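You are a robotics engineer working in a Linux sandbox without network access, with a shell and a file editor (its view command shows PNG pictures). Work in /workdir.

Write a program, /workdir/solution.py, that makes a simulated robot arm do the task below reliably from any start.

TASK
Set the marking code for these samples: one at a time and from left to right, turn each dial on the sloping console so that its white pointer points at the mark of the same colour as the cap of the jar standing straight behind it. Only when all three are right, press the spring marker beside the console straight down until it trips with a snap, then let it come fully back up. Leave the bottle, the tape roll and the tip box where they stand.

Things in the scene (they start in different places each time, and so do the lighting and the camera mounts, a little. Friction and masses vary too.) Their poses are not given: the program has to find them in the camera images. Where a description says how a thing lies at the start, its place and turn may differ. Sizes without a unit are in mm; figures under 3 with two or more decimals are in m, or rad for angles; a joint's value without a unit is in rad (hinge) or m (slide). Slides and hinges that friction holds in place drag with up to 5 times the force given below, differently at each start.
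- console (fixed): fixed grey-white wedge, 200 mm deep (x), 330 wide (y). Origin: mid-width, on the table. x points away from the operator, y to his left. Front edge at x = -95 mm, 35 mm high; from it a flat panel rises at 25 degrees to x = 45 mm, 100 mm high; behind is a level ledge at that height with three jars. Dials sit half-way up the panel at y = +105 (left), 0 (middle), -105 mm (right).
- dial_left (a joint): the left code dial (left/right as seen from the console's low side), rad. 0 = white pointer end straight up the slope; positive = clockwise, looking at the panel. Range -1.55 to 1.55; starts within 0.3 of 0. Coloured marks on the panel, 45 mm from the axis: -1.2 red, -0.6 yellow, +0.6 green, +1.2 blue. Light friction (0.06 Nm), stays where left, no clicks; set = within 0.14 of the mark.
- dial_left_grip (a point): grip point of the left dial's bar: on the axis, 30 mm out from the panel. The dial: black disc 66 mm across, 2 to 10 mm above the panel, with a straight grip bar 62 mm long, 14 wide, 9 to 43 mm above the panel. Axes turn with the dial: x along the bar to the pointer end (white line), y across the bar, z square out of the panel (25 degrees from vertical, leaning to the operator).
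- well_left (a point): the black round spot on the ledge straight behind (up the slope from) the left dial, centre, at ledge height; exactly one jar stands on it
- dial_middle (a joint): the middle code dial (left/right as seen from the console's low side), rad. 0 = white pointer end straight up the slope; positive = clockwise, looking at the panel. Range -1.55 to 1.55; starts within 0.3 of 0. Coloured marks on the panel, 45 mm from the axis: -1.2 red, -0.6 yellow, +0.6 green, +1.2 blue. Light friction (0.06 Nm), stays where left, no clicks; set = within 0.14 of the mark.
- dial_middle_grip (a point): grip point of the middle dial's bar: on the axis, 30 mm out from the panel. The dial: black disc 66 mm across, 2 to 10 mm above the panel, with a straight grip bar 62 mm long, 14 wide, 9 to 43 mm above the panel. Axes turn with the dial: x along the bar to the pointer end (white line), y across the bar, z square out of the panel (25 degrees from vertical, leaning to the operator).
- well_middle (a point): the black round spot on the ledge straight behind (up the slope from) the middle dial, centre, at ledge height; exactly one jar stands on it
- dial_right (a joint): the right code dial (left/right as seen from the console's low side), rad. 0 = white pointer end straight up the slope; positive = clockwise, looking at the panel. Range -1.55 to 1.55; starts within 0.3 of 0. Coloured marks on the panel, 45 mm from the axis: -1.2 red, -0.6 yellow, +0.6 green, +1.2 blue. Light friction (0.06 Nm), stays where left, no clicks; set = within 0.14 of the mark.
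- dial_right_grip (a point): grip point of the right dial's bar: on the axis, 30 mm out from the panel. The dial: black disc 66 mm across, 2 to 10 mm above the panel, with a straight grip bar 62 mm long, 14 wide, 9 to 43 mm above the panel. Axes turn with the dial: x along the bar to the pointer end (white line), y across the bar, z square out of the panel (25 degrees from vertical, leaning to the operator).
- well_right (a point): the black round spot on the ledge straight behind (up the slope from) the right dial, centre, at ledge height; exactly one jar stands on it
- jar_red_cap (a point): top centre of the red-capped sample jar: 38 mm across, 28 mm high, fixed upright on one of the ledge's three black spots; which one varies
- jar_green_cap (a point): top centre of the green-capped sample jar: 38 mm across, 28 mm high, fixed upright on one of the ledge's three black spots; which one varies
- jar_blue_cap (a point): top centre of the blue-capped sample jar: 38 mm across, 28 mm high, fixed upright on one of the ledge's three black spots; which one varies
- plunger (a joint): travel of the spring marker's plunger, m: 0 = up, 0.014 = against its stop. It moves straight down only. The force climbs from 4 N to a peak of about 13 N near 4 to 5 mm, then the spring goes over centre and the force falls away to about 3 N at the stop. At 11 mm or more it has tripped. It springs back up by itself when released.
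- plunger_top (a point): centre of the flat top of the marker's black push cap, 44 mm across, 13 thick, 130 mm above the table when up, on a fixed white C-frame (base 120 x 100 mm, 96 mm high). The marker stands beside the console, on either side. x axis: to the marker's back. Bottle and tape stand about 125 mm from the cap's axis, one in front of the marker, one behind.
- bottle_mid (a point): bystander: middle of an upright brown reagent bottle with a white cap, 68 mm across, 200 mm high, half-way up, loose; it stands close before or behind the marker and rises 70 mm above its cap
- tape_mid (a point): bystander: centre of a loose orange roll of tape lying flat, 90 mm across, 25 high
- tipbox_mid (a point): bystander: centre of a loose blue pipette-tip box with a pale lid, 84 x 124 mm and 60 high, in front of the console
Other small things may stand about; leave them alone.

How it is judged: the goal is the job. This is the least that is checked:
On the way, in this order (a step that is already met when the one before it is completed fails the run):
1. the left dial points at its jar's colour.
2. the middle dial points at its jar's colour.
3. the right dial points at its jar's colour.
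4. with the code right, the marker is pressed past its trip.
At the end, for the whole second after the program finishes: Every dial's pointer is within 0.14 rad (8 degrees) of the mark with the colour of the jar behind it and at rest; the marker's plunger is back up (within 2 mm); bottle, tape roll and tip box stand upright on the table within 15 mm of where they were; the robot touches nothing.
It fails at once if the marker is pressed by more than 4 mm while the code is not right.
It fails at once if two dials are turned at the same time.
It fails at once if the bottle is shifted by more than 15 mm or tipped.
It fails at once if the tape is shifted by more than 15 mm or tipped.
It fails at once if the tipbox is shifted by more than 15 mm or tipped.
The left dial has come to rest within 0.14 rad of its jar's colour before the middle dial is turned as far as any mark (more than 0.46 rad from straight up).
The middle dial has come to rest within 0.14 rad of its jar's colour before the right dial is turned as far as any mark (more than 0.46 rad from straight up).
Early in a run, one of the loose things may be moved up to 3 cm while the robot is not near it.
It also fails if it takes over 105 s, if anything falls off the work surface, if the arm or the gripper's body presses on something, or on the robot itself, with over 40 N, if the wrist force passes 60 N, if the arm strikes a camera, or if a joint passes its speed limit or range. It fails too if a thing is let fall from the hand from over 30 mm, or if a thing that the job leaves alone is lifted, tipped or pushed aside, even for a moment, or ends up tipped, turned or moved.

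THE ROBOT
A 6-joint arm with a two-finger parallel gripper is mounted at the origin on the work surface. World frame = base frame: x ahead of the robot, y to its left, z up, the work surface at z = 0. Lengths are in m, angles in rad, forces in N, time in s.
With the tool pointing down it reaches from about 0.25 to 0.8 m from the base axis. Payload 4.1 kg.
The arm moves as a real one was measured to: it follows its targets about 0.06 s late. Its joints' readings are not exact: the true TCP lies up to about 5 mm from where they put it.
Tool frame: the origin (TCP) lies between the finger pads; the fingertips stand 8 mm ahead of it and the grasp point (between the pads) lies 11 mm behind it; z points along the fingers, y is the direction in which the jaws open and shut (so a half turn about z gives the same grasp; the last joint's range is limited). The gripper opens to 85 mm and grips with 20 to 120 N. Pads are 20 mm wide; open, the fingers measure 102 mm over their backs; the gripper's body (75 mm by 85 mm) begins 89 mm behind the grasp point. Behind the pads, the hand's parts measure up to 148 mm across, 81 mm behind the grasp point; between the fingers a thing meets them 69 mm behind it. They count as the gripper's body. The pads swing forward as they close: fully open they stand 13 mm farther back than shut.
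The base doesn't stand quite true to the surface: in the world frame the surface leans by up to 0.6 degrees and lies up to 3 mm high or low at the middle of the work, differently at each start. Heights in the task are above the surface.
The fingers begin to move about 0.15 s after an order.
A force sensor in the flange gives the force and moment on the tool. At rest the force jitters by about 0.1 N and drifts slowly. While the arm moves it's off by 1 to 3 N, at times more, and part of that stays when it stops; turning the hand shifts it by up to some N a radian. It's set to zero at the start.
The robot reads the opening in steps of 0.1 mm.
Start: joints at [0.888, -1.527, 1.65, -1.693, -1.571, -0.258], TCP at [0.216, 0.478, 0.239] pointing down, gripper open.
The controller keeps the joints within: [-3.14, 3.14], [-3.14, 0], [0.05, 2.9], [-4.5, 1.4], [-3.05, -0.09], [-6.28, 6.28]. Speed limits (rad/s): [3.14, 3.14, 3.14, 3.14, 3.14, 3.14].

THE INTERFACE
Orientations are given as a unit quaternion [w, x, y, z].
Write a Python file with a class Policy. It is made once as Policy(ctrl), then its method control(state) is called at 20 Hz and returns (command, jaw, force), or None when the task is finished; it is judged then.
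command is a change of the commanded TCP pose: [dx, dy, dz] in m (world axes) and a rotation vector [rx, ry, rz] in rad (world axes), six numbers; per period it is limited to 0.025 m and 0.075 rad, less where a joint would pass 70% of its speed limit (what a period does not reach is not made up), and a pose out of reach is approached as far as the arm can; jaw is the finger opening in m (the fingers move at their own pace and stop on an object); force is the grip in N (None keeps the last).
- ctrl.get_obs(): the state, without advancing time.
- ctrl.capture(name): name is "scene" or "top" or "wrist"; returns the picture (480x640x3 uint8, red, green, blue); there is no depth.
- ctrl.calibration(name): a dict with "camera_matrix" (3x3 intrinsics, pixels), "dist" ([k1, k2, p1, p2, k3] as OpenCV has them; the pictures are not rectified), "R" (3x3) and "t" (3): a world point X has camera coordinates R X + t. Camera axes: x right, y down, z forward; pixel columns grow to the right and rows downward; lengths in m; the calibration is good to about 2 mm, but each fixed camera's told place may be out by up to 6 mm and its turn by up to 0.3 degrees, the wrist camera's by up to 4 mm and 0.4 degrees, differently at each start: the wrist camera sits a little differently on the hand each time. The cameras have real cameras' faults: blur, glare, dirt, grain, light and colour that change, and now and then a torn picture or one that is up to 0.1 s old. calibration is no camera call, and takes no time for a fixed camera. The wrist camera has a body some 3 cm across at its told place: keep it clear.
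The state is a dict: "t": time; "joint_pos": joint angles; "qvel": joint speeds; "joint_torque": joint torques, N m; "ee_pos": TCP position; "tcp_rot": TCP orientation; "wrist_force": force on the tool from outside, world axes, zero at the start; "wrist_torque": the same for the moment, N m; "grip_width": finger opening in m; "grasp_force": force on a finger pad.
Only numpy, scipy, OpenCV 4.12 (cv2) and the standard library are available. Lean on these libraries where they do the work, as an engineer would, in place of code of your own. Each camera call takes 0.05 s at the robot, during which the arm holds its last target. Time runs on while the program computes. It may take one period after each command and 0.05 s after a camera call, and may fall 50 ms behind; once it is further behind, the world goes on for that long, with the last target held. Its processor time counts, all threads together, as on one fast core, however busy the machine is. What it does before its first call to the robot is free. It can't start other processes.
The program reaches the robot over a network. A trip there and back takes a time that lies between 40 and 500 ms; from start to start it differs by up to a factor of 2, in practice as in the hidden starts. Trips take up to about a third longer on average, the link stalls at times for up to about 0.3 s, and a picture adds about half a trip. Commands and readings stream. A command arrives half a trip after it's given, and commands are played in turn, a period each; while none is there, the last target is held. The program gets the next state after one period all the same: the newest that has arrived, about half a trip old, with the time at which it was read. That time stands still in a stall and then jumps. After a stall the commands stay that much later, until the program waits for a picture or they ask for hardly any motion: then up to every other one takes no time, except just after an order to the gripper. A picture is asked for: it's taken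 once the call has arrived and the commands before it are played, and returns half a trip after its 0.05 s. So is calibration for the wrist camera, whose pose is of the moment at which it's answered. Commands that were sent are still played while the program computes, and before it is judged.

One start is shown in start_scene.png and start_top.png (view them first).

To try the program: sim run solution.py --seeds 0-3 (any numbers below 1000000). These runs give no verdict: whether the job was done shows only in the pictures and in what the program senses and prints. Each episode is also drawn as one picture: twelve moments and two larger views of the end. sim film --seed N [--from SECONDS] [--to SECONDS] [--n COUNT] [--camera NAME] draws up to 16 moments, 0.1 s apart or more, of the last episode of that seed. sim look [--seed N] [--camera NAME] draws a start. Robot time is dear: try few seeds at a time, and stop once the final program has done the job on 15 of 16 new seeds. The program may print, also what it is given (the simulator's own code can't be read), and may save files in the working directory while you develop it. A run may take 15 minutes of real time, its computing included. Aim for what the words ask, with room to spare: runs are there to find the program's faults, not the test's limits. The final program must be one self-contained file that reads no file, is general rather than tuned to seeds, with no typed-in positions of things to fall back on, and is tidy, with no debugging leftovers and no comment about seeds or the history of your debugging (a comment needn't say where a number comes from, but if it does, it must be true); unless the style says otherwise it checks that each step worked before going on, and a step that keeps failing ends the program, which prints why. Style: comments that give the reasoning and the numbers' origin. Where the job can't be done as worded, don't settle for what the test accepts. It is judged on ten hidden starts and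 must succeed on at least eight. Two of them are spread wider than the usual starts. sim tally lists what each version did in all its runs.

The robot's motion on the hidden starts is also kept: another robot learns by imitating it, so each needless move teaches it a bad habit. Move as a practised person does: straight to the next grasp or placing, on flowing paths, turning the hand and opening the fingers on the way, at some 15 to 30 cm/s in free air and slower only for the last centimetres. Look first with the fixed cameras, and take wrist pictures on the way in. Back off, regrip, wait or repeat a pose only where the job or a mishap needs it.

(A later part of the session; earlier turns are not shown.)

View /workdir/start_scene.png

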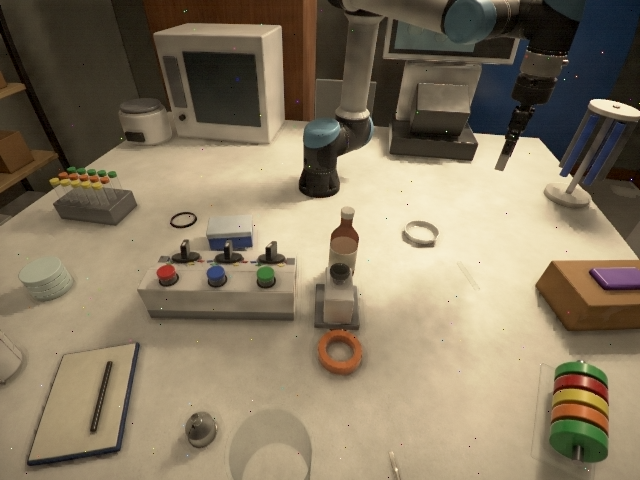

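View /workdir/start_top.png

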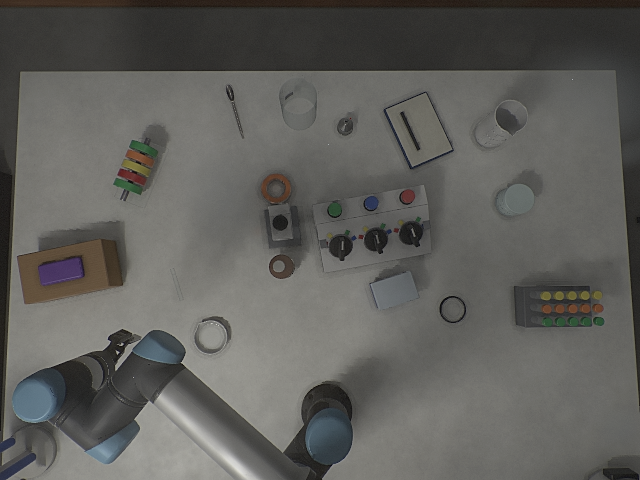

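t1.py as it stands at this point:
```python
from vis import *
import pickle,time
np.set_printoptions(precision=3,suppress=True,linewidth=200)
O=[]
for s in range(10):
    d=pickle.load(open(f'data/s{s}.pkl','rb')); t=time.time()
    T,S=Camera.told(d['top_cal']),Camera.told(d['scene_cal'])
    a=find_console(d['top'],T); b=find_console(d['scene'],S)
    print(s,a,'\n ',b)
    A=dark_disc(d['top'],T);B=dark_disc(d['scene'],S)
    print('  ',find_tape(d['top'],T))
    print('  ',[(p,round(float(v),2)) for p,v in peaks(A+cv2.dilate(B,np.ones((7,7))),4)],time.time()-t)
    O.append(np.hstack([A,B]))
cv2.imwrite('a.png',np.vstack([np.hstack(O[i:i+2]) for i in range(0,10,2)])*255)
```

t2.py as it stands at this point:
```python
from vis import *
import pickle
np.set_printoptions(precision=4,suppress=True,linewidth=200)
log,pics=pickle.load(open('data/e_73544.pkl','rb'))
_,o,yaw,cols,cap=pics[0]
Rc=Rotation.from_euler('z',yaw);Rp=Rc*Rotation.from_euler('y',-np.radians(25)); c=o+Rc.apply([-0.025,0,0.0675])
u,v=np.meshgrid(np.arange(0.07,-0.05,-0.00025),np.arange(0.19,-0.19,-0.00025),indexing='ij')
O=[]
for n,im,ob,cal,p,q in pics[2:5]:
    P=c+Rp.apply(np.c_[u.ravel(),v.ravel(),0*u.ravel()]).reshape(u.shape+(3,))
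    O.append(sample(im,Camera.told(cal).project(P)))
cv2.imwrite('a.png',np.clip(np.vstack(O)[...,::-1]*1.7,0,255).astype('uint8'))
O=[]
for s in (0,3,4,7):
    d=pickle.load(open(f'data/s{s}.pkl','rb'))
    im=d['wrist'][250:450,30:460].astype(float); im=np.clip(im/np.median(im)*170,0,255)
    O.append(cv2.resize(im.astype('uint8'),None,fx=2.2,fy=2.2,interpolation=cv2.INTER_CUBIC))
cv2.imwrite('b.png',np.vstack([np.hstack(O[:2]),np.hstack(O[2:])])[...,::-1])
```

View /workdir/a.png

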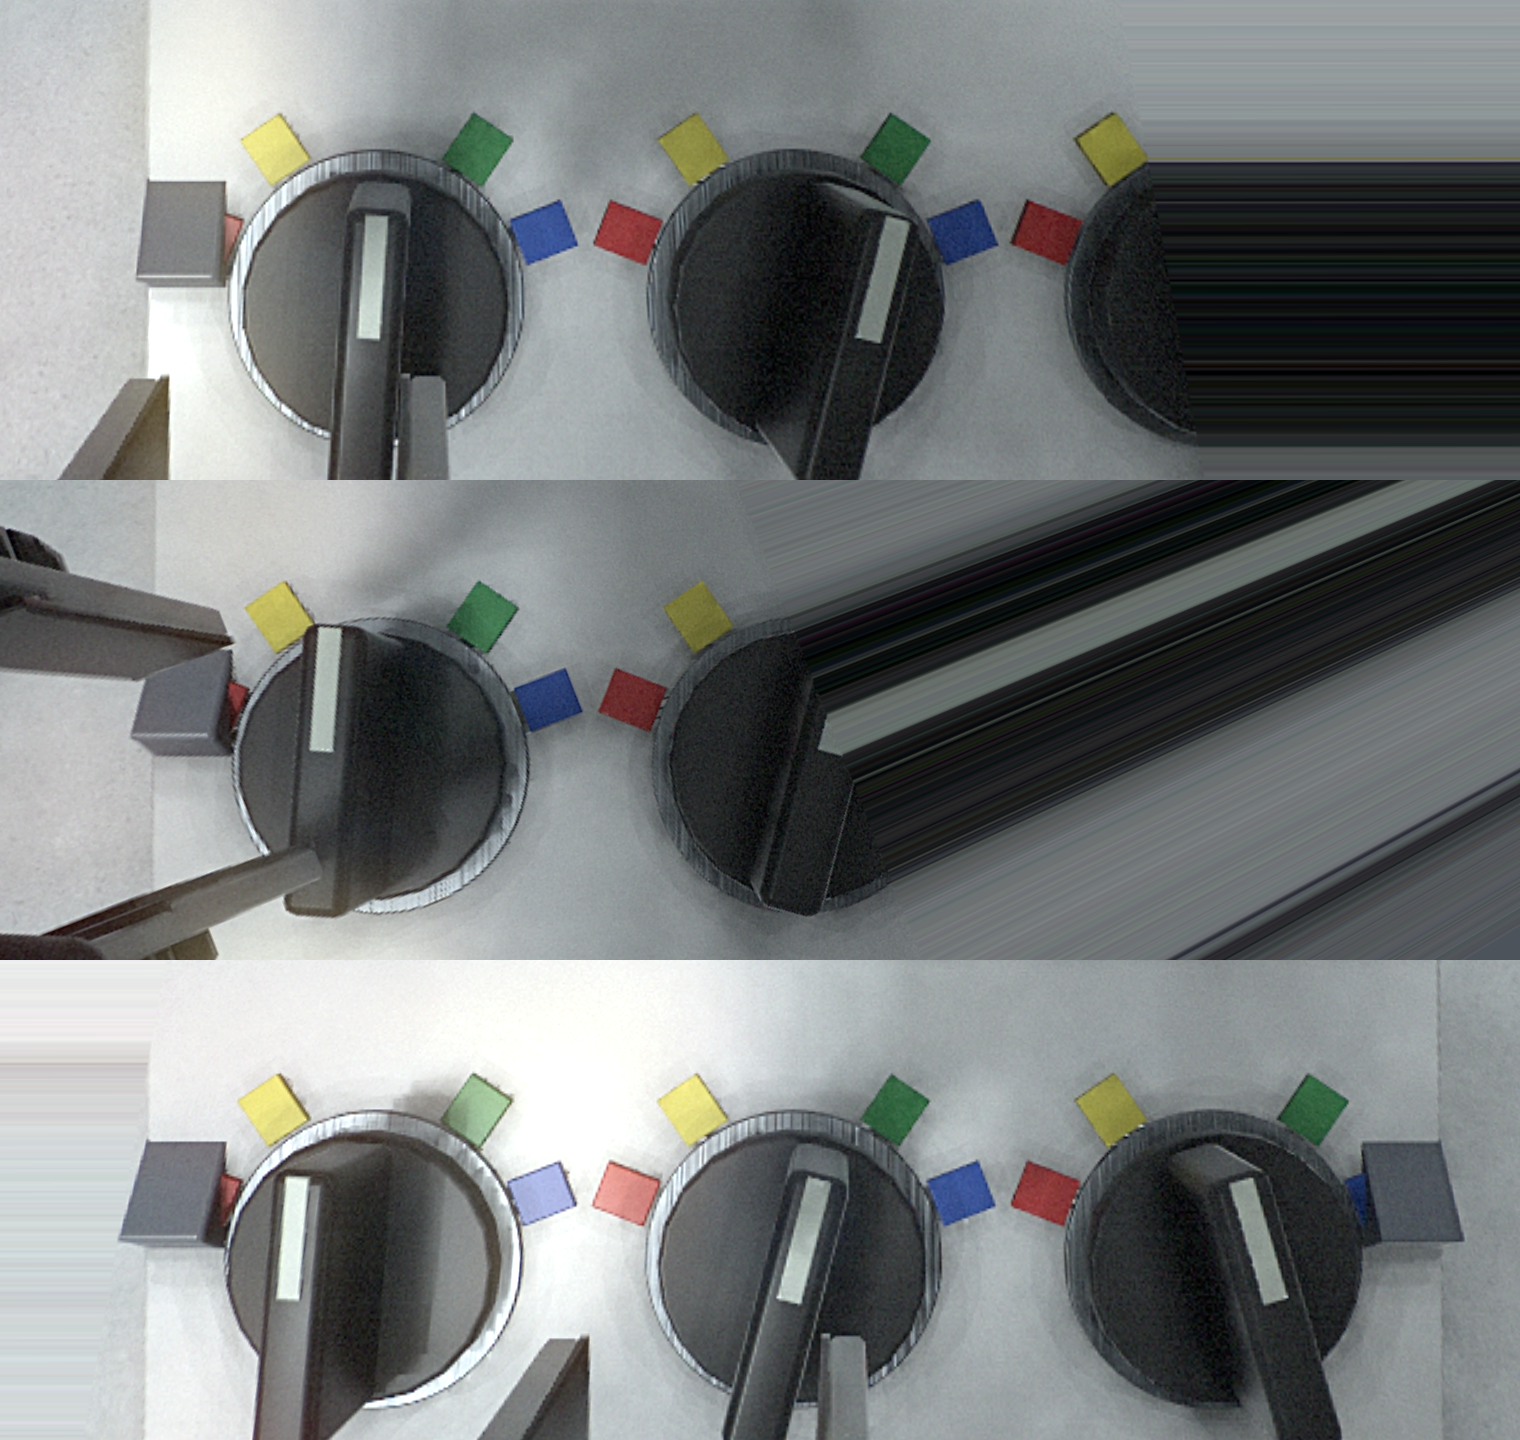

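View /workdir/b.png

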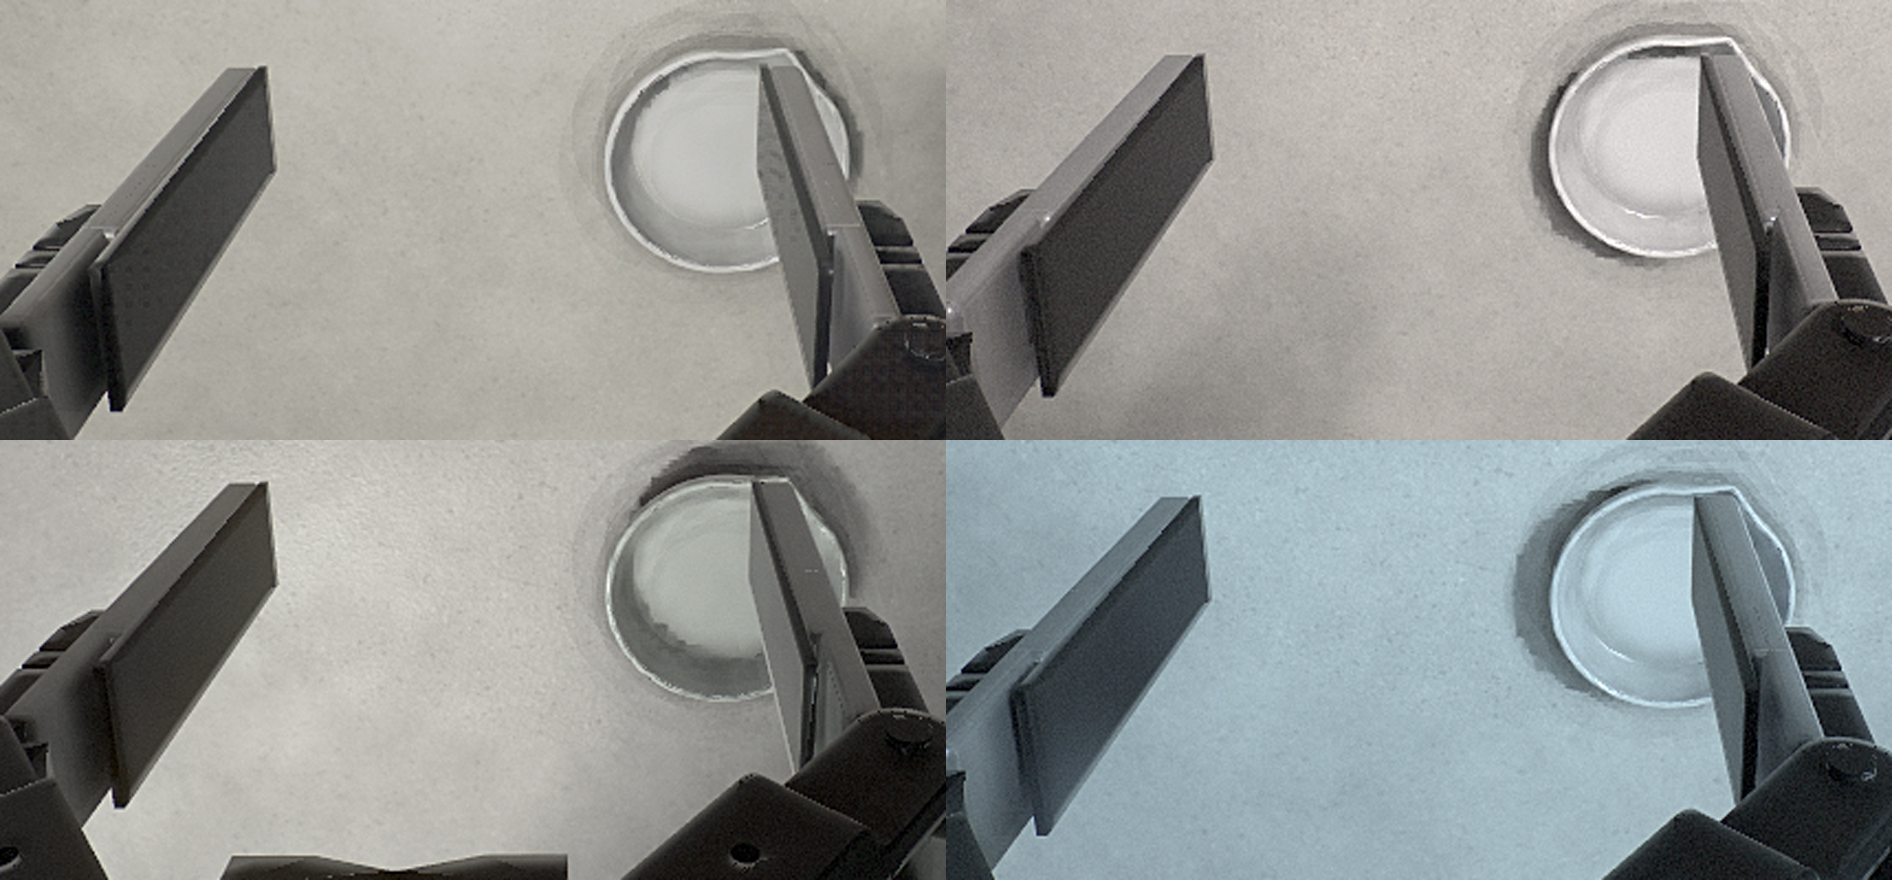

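```bash
cd /workdir; cat > solution.py <<'E'
"""Set the three code dials to their jars' colours, then trip the spring marker.

The fixed cameras give the layout and the code, to about a centimetre. The arm is
stiff (16 N/mm, measured against the plunger's stop), so a fixed dial has to be
gripped within about a millimetre of its axis. That comes from the wrist camera,
whose true seat on the hand is first found from the fingers in its own picture.
The press is ended by travel, read off the force curve, short of the hard stop.

Units are m, rad, N and s. Sizes are the task's unless marked as measured.
"""
import itertools
from collections import namedtuple

import cv2
import numpy as np
from scipy.optimize import least_squares
from scipy.spatial.transform import Rotation

# Console. Its panel frame lies at the middle dial's foot: x up the slope, y left, z out.
DIAL_NAMES = ("left", "middle", "right")
DIAL_Y = (0.105, 0.0, -0.105)
PANEL_SLOPE = np.radians(25)
PANEL_CENTRE = np.array([-0.025, 0.0, 0.0675])  # half-way from (-95, 35) to (45, 100) mm
MARK_ANGLE = {"red": -1.2, "yellow": -0.6, "green": 0.6, "blue": 1.2}  # clockwise
MARK_SPAN, MARK_HALF_WIDTH = (0.038, 0.052), 0.006  # measured; centred 45 mm from the axis
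POINTER_SPAN, POINTER_HALF_WIDTH = (0.003, 0.029), 0.0025  # measured
BAR_TOP, BAR_WIDTH = 0.043, 0.014
JAR_X = 0.075  # middle of the ledge, which runs from x = 45 to 105 mm
JAR_TOP, JAR_RADIUS = 0.128, 0.019  # 28 mm jars on the 100 mm ledge

# Marker.
CAP_TOP, CAP_RADIUS, TAPE_DISTANCE = 0.130, 0.022, 0.125
# Spring force against travel, measured in a slow press.
SPRING_TRAVEL = np.array([0, 0.8, 2.0, 3.0, 4.3, 5.4, 7.3, 10.2, 13.3]) * 1e-3
SPRING_FORCE = np.array([4.0, 6.5, 10.6, 11.9, 12.9, 12.9, 10.6, 6.5, 3.6])
# The arm yields 0.3 mm under the spring, so the plunger goes 12.7 mm: trip at 11, stop at 14.
PRESS_DEPTH = 0.013

# Hand.
TIP_AHEAD = 0.008  # shut fingertips ahead of the TCP
PAD_HALF_WIDTH, FINGER_THICKNESS, PAD_LENGTH = 0.011, 0.007, 0.0375  # measured
OPEN_TIP_Z = TIP_AHEAD - 0.013  # fully open, the pads stand 13 mm farther back
DIAL_OPENING = 0.036  # 11 mm of room each side of the bar
GRIP_FORCE = 40.0  # across the 20 mm pads 0.8 Nm, against at most 0.3 Nm of friction
FINGERS_DOWN = Rotation.from_euler("x", np.pi)  # keeps tool x, the camera's side, ahead

# TCP heights above the panel.
GRIP_HEIGHT = 0.030  # tips 12 mm clear of the disc, pads 21 mm down the bar
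HOP_HEIGHT = 0.068  # tips 17 mm above the bars
LOOK_HEIGHT = 0.100  # two dials and their marks in view
# TCP height above the table in transit: the tips pass 32 mm over the 200 mm bottle,
# so it does not matter where the bottle stands or whether it has been moved.
CRUISE_HEIGHT = 0.240

PERIOD = 0.05
FAST, BRISK, SLOW, PRESS_SPEED = 0.28, 0.17, 0.08, 0.025
TURN_RATE = 1.3  # below the 1.5 rad/s that the commands allow
DIAL_TOLERANCE = 0.07  # half the 0.14 allowed; the rest is left for the reading's error
TRIES = 3


class StepFailed(Exception):
    """A step cannot be completed; the message says why."""


# ---------------------------------------------------------------- geometry

class Pose(namedtuple("Pose", "p R")):
    """Position and rotation of a frame within its parent."""

    def __matmul__(self, other):
        return Pose(self.p + self.R.apply(other.p), self.R * other.R)

    def inverse(self):
        return Pose(-self.R.inv().apply(self.p), self.R.inv())

    def nudged(self, delta):
        """This frame shifted by delta[:3] and turned by delta[3:], in its own axes."""
        return self @ Pose(delta[:3], Rotation.from_rotvec(delta[3:]))


def tool_pose(state):
    return Pose(np.array(state["ee_pos"]), Rotation.from_quat(state["tcp_rot"], scalar_first=True))


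def dial_frame(panel, dial, angle, height):
    """Frame on a dial's axis, `height` above the panel, with x pointing at `angle`."""
    return panel @ Pose(np.array([0, DIAL_Y[dial], height]), Rotation.from_euler("z", -angle))


def hand_at_dial(panel, dial, angle, height):
    """Tool pose on a dial's axis with the jaws across its bar."""
    frame = dial_frame(panel, dial, angle, height)
    return Pose(frame.p, frame.R * FINGERS_DOWN)


class Camera(namedtuple("Camera", "matrix dist pose")):
    """A camera; `pose` is its place in the frame whose points it projects."""

    @classmethod
    def told(cls, calibration):
        to_camera = Pose(np.array(calibration["t"]), Rotation.from_matrix(calibration["R"]))
        return cls(np.array(calibration["camera_matrix"]), np.array(calibration["dist"]),
                   to_camera.inverse())

    def within(self, frame):
        return self._replace(pose=frame.inverse() @ self.pose)

    def project(self, points):
        # cv2.projectPoints always works out Jacobians too, which is slow for whole maps.
        local = (points - self.pose.p) @ self.pose.R.as_matrix()
        x, y = local[..., 0] / local[..., 2], local[..., 1] / local[..., 2]
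        k1, k2, p1, p2, k3 = self.dist
        r2 = np.minimum(x * x + y * y, 2.0)  # the lens model folds back far outside the picture
        radial = 1 + r2 * (k1 + r2 * (k2 + r2 * k3))
        u = x * radial + 2 * p1 * x * y + p2 * (r2 + 2 * x * x)
        v = y * radial + 2 * p2 * x * y + p1 * (r2 + 2 * y * y)
        return np.stack([u, v], -1) * self.matrix.diagonal()[:2] + self.matrix[:2, 2]


# ---------------------------------------------------------------- pictures

def log_colour(picture):
    """Log RGB less its median: the scene is mostly grey, so this cancels exposure and tint."""
    image = np.log(picture.astype(np.float32) + 8)
    return image - np.median(image[::8, ::8].reshape(-1, 3), axis=0)


def strength(image, colour):
    """How strongly each pixel of a log_colour image shows the colour."""
    r, g, b = cv2.split(image)
    return {"red": lambda: r - np.maximum(g, b),
            "green": lambda: g - np.maximum(r, b),
            "blue": lambda: b - np.maximum(r, g),
            "yellow": lambda: np.minimum(r, g) - b,
            "orange": lambda: np.minimum(r - g, 2 * (g - b)),
            "white": lambda: (r + g + b) / 3,
            "black": lambda: (r + g + b) / -3}[colour]()


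def sample(image, pixels):
    return cv2.remap(image, pixels.astype(np.float32), None, cv2.INTER_LINEAR,
                     borderMode=cv2.BORDER_REPLICATE)


# ---------------------------------------------------------------- layout, from the fixed cameras

CELL = 0.003  # about one pixel of the top camera
MAP_XY = np.stack(np.meshgrid(np.arange(0.2, 0.95, CELL), np.arange(-0.65, 0.65, CELL),
                              indexing="ij"), -1)  # the arm's reach ahead, with a margin


def plan_view(image, camera, height):
    """The picture as a map of the level plane at `height`: things there get their true shape."""
    return sample(image, camera.project(np.dstack([MAP_XY, np.full(MAP_XY.shape[:2], height)])))


def ring_mean(channel, inner, outer, centre=(0, 0)):
    """Mean of a map over a ring around each cell (around `centre` from it)."""
    n = int((outer + np.hypot(*centre)) / CELL) + 1
    x, y = np.mgrid[-n:n + 1, -n:n + 1] * CELL
    radius = np.hypot(x - centre[0], y - centre[1])
    kernel = ((radius >= inner) & (radius <= outer)).astype(np.float32)
    return cv2.filter2D(channel, -1, kernel / kernel.sum(), borderType=cv2.BORDER_REPLICATE)


def peaks(score, count):
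    """The highest local maxima of a map, as (xy, score)."""
    rows, cols = np.nonzero(score == cv2.dilate(score, np.ones((11, 11))))
    best = np.argsort(-score[rows, cols])[:count]
    return [(MAP_XY[rows[i], cols[i]], score[rows[i], cols[i]]) for i in best]


def find_console(image, camera):
    """(panel frame, jar colours from left to right) from the row of jar caps, or None."""
    view = plan_view(image, camera, JAR_TOP)
    colours = ("red", "green", "blue")
    spots = []
    for colour in colours:
        # Clipped, so that shape counts for more than vividness.
        hue = np.clip(strength(view, colour), 0, 0.4)
        spots.append(peaks(ring_mean(hue, 0, JAR_RADIUS) - ring_mean(hue, 0.023, 0.032), 8))
    found, best = None, 0.04  # caps score about 0.3, and 0.15 in glare
    for trio in itertools.product(*spots):
        score = min(value for _, value in trio)
        if score <= best:
            continue
        xy = np.array([place for place, _ in trio])
        order = np.argsort(-xy[:, 1])  # the console faces the robot, so its left is at greater y
        left, middle, right = xy[order]
        row = left - right
        misfit = np.hypot(np.linalg.norm(row) - 2 * DIAL_Y[0],
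                          np.linalg.norm((left + right) / 2 - middle))
        if misfit < 0.015:
            heading = Rotation.from_euler("z", np.arctan2(-row[0], row[1]))
            origin = np.append(xy.mean(0), 0) + heading.apply(PANEL_CENTRE - [JAR_X, 0, 0])
            panel = Pose(origin, heading * Rotation.from_euler("y", -PANEL_SLOPE))
            found, best = (panel, [colours[i] for i in order]), score
    return found


def dark_disc_score(image, camera):
    """Map, 0 to 1, of how well a dark disc like the marker's cap stands out on all sides."""
    grey = strength(plan_view(image, camera, CAP_TOP), "white")
    inside = ring_mean(grey, 0, CAP_RADIUS - CELL)
    around = [ring_mean(grey, 0, 0.005, (CAP_RADIUS + 2 * CELL) * np.array([np.cos(a), np.sin(a)]))
              for a in np.arange(8) * np.pi / 4]
    return np.sqrt(np.clip(np.array(around) - inside, 0, 1)).mean(0)


def find_marker(top, scene, panel):
    """(cap xy as the top camera has it, heading of the bottle-cap-tape line), or None."""
    hue = np.clip(strength(plan_view(*top, 0.02), "orange"), 0, 0.4)
    ring = ring_mean(hue, 0.031, 0.044) - ring_mean(hue, 0, 0.022) - ring_mean(hue, 0.052, 0.062)
    tape, tape_score = peaks(ring, 1)[0]
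    # Only a disc really at the cap's height falls on the same place in both maps,
    # give or take the 15 mm by which the two calibrations may differ.
    score = dark_disc_score(*top) + cv2.dilate(dark_disc_score(*scene), np.ones((9, 9)))
    # The dials and wells are dark discs too: keep to the console's sides.
    across = (MAP_XY - panel.p[:2]) @ panel.R.apply([0, 1, 0])[:2]
    score[np.abs(across) < 0.175] = 0
    if tape_score > 0.12:  # the roll scores about 0.3, other things under 0.08
        miss = np.abs(np.linalg.norm(MAP_XY - tape, axis=-1) - TAPE_DISTANCE)
        score[miss > 0.05] -= 0.5  # 30 mm for a moved roll, 20 mm for the "about"
    cap, cap_score = peaks(score, 1)[0]
    if cap_score < 1.0:  # the cap scores about 1.7
        return None
    line = tape - cap if tape_score > 0.12 else cap
    return cap, np.arctan2(line[1] * np.sign(line[0]), abs(line[0]))


# ---------------------------------------------------------------- close work, by fitting outlines

Outline = namedtuple("Outline", "points tangents colours")
Fit = namedtuple("Fit", "delta matched seen")


def outline(lines, spacing):
    """Points along (start, end, colour) lines that have the colour on their right in a picture."""
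    points, tangents, colours = [], [], []
    for start, end, colour in lines:
        step = np.subtract(end, start)
        length = np.linalg.norm(step)
        count = max(1, round(length / spacing))
        for share in (np.arange(count) + 1) / (count + 1):
            points.append(start + share * step)
            tangents.append(step / length)
            colours.append(colour)
    return Outline(np.array(points), np.array(tangents), np.array(colours))


def strip_sides(frame, span, half_width, colour):
    """Clockwise sides of a rectangle along the frame's x axis: left, far, right, near."""
    corners = frame.p + frame.R.apply([[span[0], half_width, 0], [span[1], half_width, 0],
                                       [span[1], -half_width, 0], [span[0], -half_width, 0]])
    return [(corners[i], corners[(i + 1) % 4], colour) for i in range(4)]


def marks_outline():
    """The coloured marks, less their inner ends and the two that the end blocks hide."""
    origin = Pose(np.zeros(3), Rotation.identity())
    lines = []
    for dial, (colour, angle) in itertools.product(range(3), MARK_ANGLE.items()):
        if (dial, colour) not in ((0, "red"), (2, "blue")):
            frame = dial_frame(origin, dial, angle, 0.0005)
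            lines += strip_sides(frame, MARK_SPAN, MARK_HALF_WIDTH, colour)[:3]
    return outline(lines, 0.003)


def pointer_outline():
    origin = Pose(np.zeros(3), Rotation.identity())
    return outline(strip_sides(origin, POINTER_SPAN, POINTER_HALF_WIDTH, "white"), 0.0015)


def cap_outline():
    angles = np.linspace(2 * np.pi, 0, 61)
    rim = CAP_RADIUS * np.stack([np.cos(angles), np.sin(angles), 0 * angles], -1)
    return outline([(a, b, "black") for a, b in zip(rim, rim[1:])], 1)


def fingers_outline(opening):
    """Silhouette of the fully open fingers from the camera's side (+x), in the tool frame."""
    x, inner, outer = PAD_HALF_WIDTH, opening / 2, opening / 2 + FINGER_THICKNESS
    tip, root = OPEN_TIP_Z, OPEN_TIP_Z - 0.8 * PAD_LENGTH
    left = np.array([[x, -outer, root], [x, -outer, tip], [x, -inner, tip],
                     [-x, -inner, tip], [-x, -inner, root]])
    right = left[::-1] * [1, -1, 1]
    return outline([(a, b, "black") for side in (left, right) for a, b in zip(side, side[1:])],
                   0.001)


def grid(**ranges):
    """Every combination of the given (half range, step) per axis, as pose deltas."""
    axes = [np.arange(-ranges[k][0], ranges[k][0] + 1e-9, ranges[k][1]) if k in ranges else [0]
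            for k in ("x", "y", "z", "rx", "ry", "rz")]
    return np.array(list(itertools.product(*axes)))


def fit_outline(image, camera, shape, guesses, sigma, reach):
    """Fit an outline's pose to a picture; `camera` stands in the outline's expected frame.

    The best of the `guesses` is refined by robust least squares on the edges found within
    `reach` pixels, with a prior of width `sigma`. Returns the pose delta, the number of
    points that lie on an edge, and the number in the picture.
    """
    def pixels_at(delta, points=shape.points):
        return camera.project(Rotation.from_rotvec(delta[3:]).apply(points) + delta[:3])

    def normals_at(delta):
        along = pixels_at(delta, shape.points + 1e-4 * shape.tangents) - pixels_at(delta)
        return along[:, ::-1] * [1, -1] / np.linalg.norm(along, axis=1, keepdims=True)

    def read(pixels):  # one row of pixels per outline point, read in that point's colour
        values = np.empty(pixels.shape[:2])
        for colour in set(shape.colours):
            rows = shape.colours == colour
            values[rows] = strength(sample(image, pixels[rows]), colour)
        return values

    turns = Rotation.from_rotvec(guesses[:, 3:]).as_matrix()
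    trial = camera.project(np.einsum("gij,nj->ngi", turns, shape.points) + guesses[:, :3])
    probe = normals_at(np.zeros(6))[:, None] * reach / 2
    contrast = np.clip(read(trial - probe) - read(trial + probe), -0.3, 0.6)
    delta = guesses[np.argmax(contrast.sum(0))]

    for span in (reach, reach / 2 + 1, 2):
        pixels, normals = pixels_at(delta), normals_at(delta)
        offsets = np.arange(-span - 1, span + 1.01, 0.25)
        profile = read(pixels[:, None] + offsets[:, None] * normals[:, None])
        # Edges are sought in linear brightness: the logarithm would pull them to the dark side.
        level = np.where(shape.colours[:, None] == "black", -np.exp(-profile), np.exp(profile))
        steepest = np.argmax(level[:, :-8] - level[:, 8:], axis=1)
        rows = np.arange(len(pixels))
        seen = np.all((pixels > 4) & (pixels < np.array(image.shape[1::-1]) - 5), axis=1)
        usable = seen & (profile[rows, steepest] - profile[rows, steepest + 8] > 0.06)
        edges = pixels + offsets[steepest + 4, None] * normals

        def misses(delta):
            return ((pixels_at(delta) - edges) * normals).sum(1)[usable]

        # Neighbouring points share their errors, so each counts as if good to 1 px only.
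        # The loss is applied here so that it spares the prior.
        def residuals(scaled):
            miss = misses(scaled * sigma)
            return np.concatenate([np.sign(miss) * np.sqrt(np.log1p(miss ** 2)), scaled])

        delta = least_squares(residuals, delta / sigma, ftol=1e-3, max_nfev=8).x * sigma
    return Fit(delta, int((np.abs(misses(delta)) < 1.2).sum()), int(seen.sum()))


MARKS, POINTER, CAP = marks_outline(), pointer_outline(), cap_outline()


def seat_camera(image, camera, opening):
    """The wrist camera's true place in the tool frame, from its told place there, or None."""
    guesses = grid(x=(0.005, 0.001), y=(0.005, 0.001), z=(0.004, 0.002))
    sigma = np.array([0.003] * 3 + [0.003] * 3)  # told place good to 4 mm and 0.4 degrees
    fit = fit_outline(image, camera, fingers_outline(opening), guesses, sigma, 4)
    if fit.matched < 0.6 * fit.seen:
        return None
    return camera.within(Pose(fit.delta[:3], Rotation.from_rotvec(fit.delta[3:])))


def locate_panel(image, camera, panel, doubt):
    """The panel frame, known to within `doubt`, refined on the coloured marks, or None."""
    guesses = grid(x=(doubt, 0.002), y=(doubt, 0.002))
    # The marks form too narrow a band to fix the tilt, which is known to 0.6 degrees.
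    sigma = np.array([doubt / 2] * 3 + [0.005, 0.005, doubt])
    fit = fit_outline(image, camera.within(panel), MARKS, guesses, sigma, 8)
    if fit.matched < max(40, 0.55 * fit.seen):  # 40 points are three whole marks
        return None
    return panel.nudged(fit.delta)


def read_dial(image, camera, panel, dial, expected):
    """A dial's angle, sought within 0.4 rad of `expected`, or None if its line is not seen."""
    frame = dial_frame(panel, dial, expected, BAR_TOP)
    guesses = grid(rz=(0.4, 0.04), x=(0.002, 0.002), y=(0.002, 0.001))
    sigma = np.array([0.002, 0.001, 0.001, 0.001, 0.001, 0.5])
    fit = fit_outline(image, camera.within(frame), POINTER, guesses, sigma, 4)
    return expected - fit.delta[5] if fit.matched > 0.65 * len(POINTER.points) else None


def glimpse_dial(image, camera, panel, dial):
    """A dial's starting angle, roughly, from the top camera, where its line is 2 pixels wide."""
    guesses = grid(rz=(0.3, 0.03), x=(0.002, 0.002), y=(0.004, 0.001))
    # Three lanes: the white line, and the dark bar on either side of it.
    lanes = np.array([[x, y, 0] for y in (0, -0.005, 0.005) for x in np.linspace(*POINTER_SPAN, 9)])
    turns = Rotation.from_rotvec(guesses[:, 3:]).as_matrix()
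    points = np.einsum("gij,nj->gni", turns, lanes) + guesses[:, None, :3]
    view = camera.within(dial_frame(panel, dial, 0, BAR_TOP))
    grey = strength(sample(image, view.project(points)), "white").reshape(len(guesses), 3, -1)
    return -guesses[np.argmax((grey[:, 0] - grey[:, 1:].max(1)).sum(1)), 5]


def locate_cap(image, camera, cap):
    """The centre of the marker's cap, refined sideways on its rim, or None."""
    guesses = grid(x=(0.02, 0.0015), y=(0.02, 0.0015))
    sigma = np.array([0.01, 0.01, 0.004, 0.001, 0.001, 0.001])
    fit = fit_outline(image, camera.within(Pose(cap, Rotation.identity())), CAP, guesses, sigma, 6)
    return cap + fit.delta[:3] * [1, 1, 0] if fit.matched > 0.5 * len(CAP.points) else None


def contact_height(heights, forces):
    """TCP height at which the fingers met the cap, by fitting the spring's force curve.

    Fitting the whole curve is proof against the sensor's offset, its spikes and gaps in
    the readings. Before contact the answer is the lowest height so far.
    """
    candidates = heights.min() + np.arange(-0.0001, 0.016, 0.0001)
    miss = forces - np.interp(candidates[:, None] - heights, SPRING_TRAVEL, SPRING_FORCE, left=0)
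    cost = np.abs(miss - np.median(miss, axis=1, keepdims=True)).sum(1)
    # Equally good fits are those within one gap between readings: take their middle.
    return candidates[cost < cost.min() + 0.3].mean()


# ---------------------------------------------------------------- paths

def round_corner(before, corner, after, radius, speed):
    """Legs that sweep round a corner on a parabola, starting and ending `radius` from it."""
    ends = []
    for other in (before, after):
        distance = np.linalg.norm(other - corner.p)
        ends.append(corner.p + (other - corner.p) * min(radius / distance, 0.8))
    return [(Pose((1 - s) ** 2 * ends[0] + 2 * s * (1 - s) * corner.p + s ** 2 * ends[1], corner.R),
             speed) for s in np.linspace(0, 1, 7)]


def trajectory(start, legs):
    """One pose per period along (pose, speed) legs; a pose without rotation turns on the way.

    The constant-speed path is averaged over 0.35 s, which eases starts, stops and corners.
    """
    places = np.array([start.p] + [pose.p for pose, _ in legs])
    spans = np.linalg.norm(np.diff(places, axis=0), axis=1) / [speed for _, speed in legs] + 1e-4
    keys = [0] + [i + 1 for i, (pose, _) in enumerate(legs) if pose.R is not None]
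    rotations = [start.R] + [pose.R for pose, _ in legs if pose.R is not None]
    turns = np.array([(R * start.R.inv()).as_rotvec() for R in rotations])
    for first, last, turn in zip(keys, keys[1:], np.diff(turns, axis=0)):
        spans[first:last] *= max(1, np.linalg.norm(turn) / TURN_RATE / spans[first:last].sum())
    times = np.append(0, np.cumsum(spans))
    window = np.hanning(9)[1:-1]
    clock = np.arange(2 - len(window), times[-1] / PERIOD + len(window)) * PERIOD

    def eased(at, values):
        return np.array([np.convolve(np.interp(clock, at, column), window / window.sum(), "valid")
                         for column in values.T]).T

    return [Pose(p, Rotation.from_rotvec(turn) * start.R)
            for p, turn in zip(eased(times, places), eased(times[keys], turns))]


# ---------------------------------------------------------------- the job

class Policy:
    """The job is a generator that yields one target pose per period."""

    def __init__(self, ctrl):
        self.ctrl = ctrl
        self.state = ctrl.get_obs()
        self.target = tool_pose(self.state)
        self.jaw, self.force = self.state["grip_width"], GRIP_FORCE
        self.steps = self.job()

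    def control(self, state):
        self.state = state
        try:
            pose = next(self.steps)
        except StopIteration:
            return None
        except StepFailed as failure:
            print(f"Stopped: {failure}")
            return None
        command = np.append(pose.p - self.target.p, (pose.R * self.target.R.inv()).as_rotvec())
        self.target = pose
        return command, self.jaw, self.force

    def job(self):
        self.survey()
        self.calibrate_wrist()
        yield from self.approach_console()
        for dial in range(3):
            yield from self.set_dial(dial)
        yield from self.approach_marker()
        yield from self.press_marker()
        print("Done: code set and marker tripped.")

    # Basic moves.

    def move(self, legs, final_jaw=None):
        """Follow the legs. `final_jaw` is ordered 0.15 s early, the time the fingers take to start."""
        poses = trajectory(self.target, legs)
        for i, pose in enumerate(poses):
            if final_jaw is not None and i >= len(poses) - 3:
                self.jaw = final_jaw
            yield pose

    def hold(self, periods):
        for _ in range(periods):
            yield self.target

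    def look(self, interpret):
        """interpret(image, camera) of a wrist picture; a spoilt picture is taken again."""
        yield from self.hold(2)  # the arm lags 0.06 s, and a picture may be 0.1 s old
        for _ in range(TRIES):
            image = log_colour(self.ctrl.capture("wrist"))
            self.state = self.ctrl.get_obs()
            camera = self.wrist._replace(pose=tool_pose(self.state) @ self.wrist.pose)
            result = interpret(image, camera)
            if result is not None:
                return result
        return None

    # Looking before moving.

    def survey(self):
        """Find the console, the code, the dials' angles and the marker with the fixed cameras."""
        for attempt in range(TRIES):
            top, scene = [(log_colour(self.ctrl.capture(name)),
                           Camera.told(self.ctrl.calibration(name))) for name in ("top", "scene")]
            found = [f for f in (find_console(*top), find_console(*scene)) if f is not None]
            agree = (len(found) == 2 and found[0][1] == found[1][1]
                     and np.linalg.norm(found[0][0].p - found[1][0].p) < 0.035)
            # One camera alone is believed only in the end, when the other stays blind.
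            if not (agree or (len(found) == 1 and attempt == TRIES - 1)):
                continue
            self.panel, self.code = found[0]
            marker = find_marker(top, scene, self.panel)
            if marker is None:
                continue
            # The cap is kept as an offset from the panel, so that it shares the correction
            # that the wrist camera will make to the top camera's error.
            self.cap_offset = np.append(marker[0], CAP_TOP) - self.panel.p
            self.marker_heading = marker[1]
            self.angles = [glimpse_dial(*top, self.panel, dial) for dial in range(3)]
            self.panel = Pose(np.mean([panel.p for panel, _ in found], axis=0), self.panel.R)
            print("Code, left to right:", ", ".join(self.code))
            return
        raise StepFailed("the fixed cameras do not show the jars and the marker clearly")

    def calibrate_wrist(self):
        told = Camera.told(self.ctrl.calibration("wrist")).within(tool_pose(self.ctrl.get_obs()))
        for _ in range(TRIES):
            image = log_colour(self.ctrl.capture("wrist"))
            self.wrist = seat_camera(image, told, self.state["grip_width"])
            if self.wrist is not None:
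                return
        print("The fingers are not clear in the wrist picture: using the camera's told place.")
        self.wrist = told

    # Dials.

    def approach_console(self):
        """Fly level, curve down onto the left dial's axis, and fix the panel from there."""
        view = hand_at_dial(self.panel, 0, self.angles[0], LOOK_HEIGHT)
        normal = self.panel.R.apply([0, 0, 1])
        corner = view.p + normal * (CRUISE_HEIGHT - view.p[2]) / normal[2]
        self.jaw = DIAL_OPENING
        yield from self.move(round_corner(self.target.p, Pose(corner, None), view.p, 0.06, FAST)
                             + [(view, BRISK)])

        def interpret(image, camera):
            panel = locate_panel(image, camera, self.panel, 0.024)
            if panel is not None:
                self.panel = panel
                for dial in (0, 1):
                    angle = read_dial(image, camera, panel, dial, 0.0)
                    self.angles[dial] = self.angles[dial] if angle is None else angle
            return panel

        if (yield from self.look(interpret)) is None:
            raise StepFailed("the wrist camera does not find the panel's marks")

    def set_dial(self, dial):
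        """Grip, turn and release one dial; it is read while the fingers open."""
        name, goal = DIAL_NAMES[dial], MARK_ANGLE[self.code[dial]]
        legs = []
        if dial > 0:
            legs.append((self.lifted(HOP_HEIGHT - GRIP_HEIGHT), BRISK))
        legs.append((hand_at_dial(self.panel, dial, self.angles[dial], HOP_HEIGHT), BRISK))
        legs.append((hand_at_dial(self.panel, dial, self.angles[dial], GRIP_HEIGHT + 0.01), BRISK))
        hand_angle, hand_goal = self.angles[dial], goal

        def interpret(image, camera):
            self.panel = locate_panel(image, camera, self.panel, 0.004) or self.panel
            for expected in (goal, goal / 2, 0.0):  # a dial that slipped is short of its mark
                angle = read_dial(image, camera, self.panel, dial, expected)
                if angle is not None:
                    return angle
            return None

        for _ in range(TRIES):
            legs.append((hand_at_dial(self.panel, dial, hand_angle, GRIP_HEIGHT), SLOW))
            yield from self.move(legs, final_jaw=0.0)
            legs = []
            if not (yield from self.await_grip()):
                problem = f"the fingers stop at {self.state['grip_width'] * 1e3:.1f} mm, not on its bar"
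                self.jaw = DIAL_OPENING
                yield from self.hold(6)
                angle = yield from self.look(interpret)
                hand_angle = hand_angle if angle is None else angle
                continue
            held = yield from self.turn(hand_at_dial(self.panel, dial, hand_goal, GRIP_HEIGHT))
            self.jaw = DIAL_OPENING
            yield from self.hold(2)
            angle = yield from self.look(interpret)
            if angle is None and held:
                print(f"The {name} dial's line is not readable, but its bar stayed flat between "
                      f"the pads all the way to {self.code[dial]}.")
                return
            if angle is not None and abs(angle - goal) < DIAL_TOLERANCE:
                print(f"The {name} dial reads {angle:+.3f} for {self.code[dial]} ({goal:+.1f}).")
                return
            if angle is None:
                problem, hand_angle = "it slipped and its line is not readable", hand_goal
            else:
                problem, hand_angle = f"it reads {angle:+.2f} instead of {goal:+.1f}", angle
                # A small shortfall is the pads giving way, and would repeat: turn that much farther.
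                hand_goal += np.clip(goal - angle, -0.1, 0.1)
        yield from self.move([(self.lifted(HOP_HEIGHT - GRIP_HEIGHT), BRISK)])
        raise StepFailed(f"the {name} dial is not set: {problem}")

    def lifted(self, distance):
        """The present target, drawn back along the fingers."""
        return Pose(self.target.p - self.target.R.apply([0, 0, distance]), self.target.R)

    def on_bar(self):
        """Whether the pads lie flat on the bar: at 0.14 rad askew they are 3 mm farther apart."""
        return abs(self.state["grip_width"] - BAR_WIDTH) < 0.0025

    def await_grip(self):
        deadline = self.state["t"] + 1.5  # closing takes 0.3 s; the rest covers the link
        while self.state["t"] < deadline:
            if self.on_bar() and self.state["grasp_force"] > GRIP_FORCE / 4:
                return True
            yield self.target
        return False

    def turn(self, goal):
        """Turn the gripped dial; returns whether the bar stayed flat between the pads."""
        held = True
        for pose in trajectory(self.target, [(goal, SLOW)]):
            held = held and self.on_bar()
            yield pose
        return held

    # Marker.

    def approach_marker(self):
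        """Climb while still over the dials, where no bottle can stand, and cross to the marker."""
        self.cap = self.panel.p + self.cap_offset
        # The hand is slim along tool x, so that is turned to within 0.5 rad of the bottle's line.
        ahead = self.target.R.apply([1, 0, 0])
        spare = np.clip(np.arctan2(ahead[1], ahead[0]) - self.marker_heading, -0.5, 0.5)
        upright = Rotation.from_euler("z", self.marker_heading + spare) * FINGERS_DOWN
        view = Pose(np.append(self.cap[:2], CRUISE_HEIGHT), upright)
        clear = self.lifted(HOP_HEIGHT - GRIP_HEIGHT)
        nearest = 0 if self.panel.R.inv().apply(self.cap_offset)[1] > 0 else 2
        corner = np.append(dial_frame(self.panel, nearest, 0, GRIP_HEIGHT).p[:2], CRUISE_HEIGHT)
        legs = ([(clear, BRISK)] + round_corner(clear.p, Pose(corner, None), view.p, 0.06, FAST)
                + [(view, FAST)])
        for pose in trajectory(self.target, legs):
            if pose.p[2] > clear.p[2] + 0.01:  # off the bar: shut the fingers to press with
                self.jaw = 0.0
            yield pose

    def press_marker(self):
        view = self.target
        for _ in range(TRIES):
            cap = yield from self.look(lambda image, camera: locate_cap(image, camera, self.cap))
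            if cap is None:
                raise StepFailed("the wrist camera does not find the marker's cap")
            if (yield from self.press(cap + [0, 0, TIP_AHEAD])):
                return
            yield from self.move([(view, BRISK)])
        raise StepFailed("the marker does not trip")

    def press(self, touch):
        """One stroke down and up, expecting the cap at TCP place `touch`; True if it tripped."""
        def above(z):
            return Pose(np.append(touch[:2], z), self.target.R)

        # The table's lean and the joints' error leave the cap's height unsure by some 7 mm.
        # The path is followed to the slow zone and runs on from there at the same speed.
        slow_zone, lowest = touch[2] + 0.009, touch[2] - 0.012 - PRESS_DEPTH
        for pose in trajectory(self.target, [(above(touch[2] + 0.04), FAST),
                                             (above(slow_zone + 0.003), BRISK),
                                             (above(lowest), PRESS_SPEED)]):
            if pose.p[2] < slow_zone:
                break
            yield pose

        heights, forces = [], []
        tripped, deadline = False, self.state["t"] + 4.0
        while not tripped and self.state["t"] < deadline:
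            heights.append(self.state["ee_pos"][2])
            forces.append(self.state["wrist_force"][2])
            contact = contact_height(np.array(heights), np.array(forces))
            free = np.median(forces[:5])
            if forces[-1] - free > 25:  # twice the spring's peak: something hard is in the way
                break
            # Tripped: well past 11 mm, with the force risen and fallen away again.
            tripped = (contact - heights[-1] > 0.012 and max(forces) - free > 8
                       and max(forces) - forces[-1] > 4)
            # The target never leads the contact found so far by more than the stroke,
            # so late readings can slow the press but cannot drive it into the stop.
            floor = max(contact - PRESS_DEPTH, lowest)
            z = self.target.p[2]
            yield above(z + np.clip(floor - z, -PRESS_SPEED * PERIOD, PRESS_SPEED * PERIOD))

        # The fingers lead the cap back up, feeling that its spring pushes it past the peak again.
        rose = False
        for pose in trajectory(self.target, [(above(self.target.p[2] + PRESS_DEPTH + 0.002), 0.04),
                                             (above(touch[2] + 0.05), BRISK)]):
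            rose = rose or (contact - self.state["ee_pos"][2] < 0.007
                            and self.state["wrist_force"][2] - free > 5)
            yield pose
        if tripped:
            print(f"The marker tripped: {(contact - min(heights)) * 1e3:.1f} mm of travel, "
                  f"{max(forces) - free:.1f} N at the peak.")
            if not rose:
                print("Its spring was not felt on the way up.")
        return tripped
E
cat > t3.py <<'E'
import solution as S
from solution import *
import pickle,time
np.set_printoptions(precision=2,suppress=True,linewidth=200)
F=S.fit_outline
def f(*a):
    t=time.time();r=F(*a); print('      fit',r.delta*1e3,r.matched,r.seen,round(time.time()-t,3)); return r
S.fit_outline=f
W={}
for s in range(10):
    d=pickle.load(open(f'data/s{s}.pkl','rb'))
    told=Camera.told(d['wrist_cal']).within(tool_pose(d['obs']))
    W[s]=seat_camera(log_colour(d['wrist']),told,d['obs']['grip_width'])
    t=time.time()
    top,scene=[(log_colour(d[n]),Camera.told(d[n+'_cal'])) for n in('top','scene')]
    p,c=find_console(*top); p2,c2=find_console(*scene); m=find_marker(top,scene,p)
    print(s,c,c==c2,m,np.array([glimpse_dial(*top,p,i) for i in range(3)]),time.time()-t)
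    if s==1:P=p
log,pics=pickle.load(open('data/e_73544.pkl','rb'))
for n,im,o,c,_,q in pics[1:]:
    cam=W[1]._replace(pose=tool_pose(o)@W[1].pose); im=log_colour(im)
    if n=='cap': print(locate_cap(im,cam,np.r_[pics[0][4],.13])*1e3);continue
    p=locate_panel(im,cam,P,0.024); print(n,dial_frame(p,0,0,.03).p*1e3,p.R.as_euler('ZYX',degrees=True))
    print([read_dial(im,cam,p,i,0) for i in range(3)])
E
python3 t3.py
```

```text
      fit [-2.54  1.19 -2.39  4.62  0.53 -3.94] 124 178 0.123
0 ['blue', 'red', 'green'] True (array([ 0.58, -0.13]), np.float64(0.09495170634275632)) [-0.06  0.    0.24] 0.6744976043701172
      fit [-0.6  -2.8  -1.67 -3.96 -0.22  3.58] 108 178 0.107
1 ['red', 'green', 'blue'] True (array([0.57, 0.1 ]), np.float64(-0.0730405653031193)) [ 0.06  0.27 -0.27] 0.5583045482635498
      fit [-0.69  0.63  0.04  0.44  0.38  0.26] 113 178 0.075
2 ['green', 'red', 'blue'] True (array([ 0.64, -0.08]), np.float64(-0.16514867741462683)) [ 0.09 -0.03  0.03] 0.5638918876647949
      fit [ 2.22  0.01 -2.81  3.53 -0.72 -0.57] 113 178 0.083
3 ['red', 'blue', 'green'] True (array([0.59, 0.2 ]), np.float64(-0.02499479361892016)) [-0.21  0.06 -0.06] 0.5302762985229492
      fit [ 0.17  0.11  2.22  2.41  0.64 -2.24] 115 178 0.083
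4 ['blue', 'red', 'green'] True (array([ 0.56, -0.25]), np.float64(-0.7345944593392273)) [-0.18  0.15 -0.03] 0.5975081920623779
      fit [ 5.06  0.99  0.94  0.41  0.06 -1.18] 130 178 0.073
5 ['green', 'blue', 'red'] True (array([0.69, 0.12]), np.float64(-0.7345944593392261)) [-0.18 -0.09  0.21] 0.6034839153289795
      fit [-0.85  1.28 -3.74  4.   -0.36 -4.45] 112 178 0.103
6 ['green', 'red', 'blue'] True (array([ 0.52, -0.12]), np.float64(0.06965457372856818)) [0.   0.06 0.3 ] 0.581519603729248
      fit [ 2.69 -1.09 -1.62  1.31 -0.02 -3.29] 109 178 0.072
7 ['red', 'blue', 'green'] True (array([0.62, 0.21]), np.float64(0.2984989315861795)) [ 0.12 -0.18 -0.06] 0.6198787689208984
      fit [-1.48 -1.18 -1.87  1.69 -0.05 -2.97] 122 178 0.074
8 ['green', 'red', 'blue'] True (array([ 0.62, -0.17]), np.float64(-0.12435499454676144)) [-0.12 -0.06  0.12] 0.5342533588409424
      fit [-0.34  1.82 -1.8   3.71  0.72 -4.52] 125 178 0.072
9 ['green', 'red', 'blue'] True (array([0.65, 0.11]), np.float64(-0.02499479361892016)) [-0.18 -0.24 -0.24] 0.7261691093444824
      fit [  2.41 -10.91  -7.55   1.09   1.05   7.27] 126 126 0.101
h140 [ 543.15 -133.62   88.66] [-12.16 -24.94  -0.13]
      fit [  1.48  -0.12  -0.15  -0.     0.01 -66.94] 40 40 0.035
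      fit [   1.57   -0.5     0.25   -0.01    0.   -243.99] 40 40 0.034
      fit [0. 0. 0. 0. 0. 0.] 0 0 0.016
[np.float64(0.0669424049254701), np.float64(0.24398748169586007), None]
      fit [  2.79 -11.22  -7.03   2.4    1.99   7.54] 125 125 0.08
h90 [ 543.13 -133.98   89.42] [-12.14 -24.89  -0.06]
      fit [  1.65  -0.05  -0.16  -0.     0.01 -70.36] 40 40 0.04
      fit [   1.7    -0.23    0.38   -0.02    0.   -251.43] 40 40 0.043
      fit [0. 0. 0. 0. 0. 0.] 0 0 0.029
[np.float64(0.07036330737883273), np.float64(0.25142608224571844), None]
      fit [  3.57 -11.2   -6.3    0.9   -0.04   7.09] 70 70 0.078
h65 [ 543.59 -134.01   90.26] [-12.17 -25.    -0.14]
      fit [  1.34   0.15  -0.37  -0.01   0.01 -72.54] 40 40 0.044
      fit [   1.31   -0.2     0.02    0.     -0.   -244.36] 5 5 0.04
      fit [0. 0. 0. 0. 0. 0.] 0 0 0.019
[np.float64(0.07254371564759275), None, None]
      fit [  2.28 -10.42  -6.14   5.3    1.7    5.81] 140 140 0.076
m90 [ 542.5  -133.1    90.36] [-12.25 -24.9    0.15]
      fit [  1.51   0.23  -0.19  -0.02   0.01 -73.59] 40 40 0.039
      fit [   1.71   -0.34    0.2     0.      0.01 -250.23] 40 40 0.037
      fit [  1.85   0.23   0.25  -0.02   0.02 280.91] 40 40 0.043
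[np.float64(0.07359398509538144), np.float64(0.2502307697599863), np.float64(-0.28090635817057213)]
      fit [ -1.03  -7.45 -10.16  -0.01  -0.01  -0.  ] 58 60 0.05
[568.97  92.55 130.  ]
```

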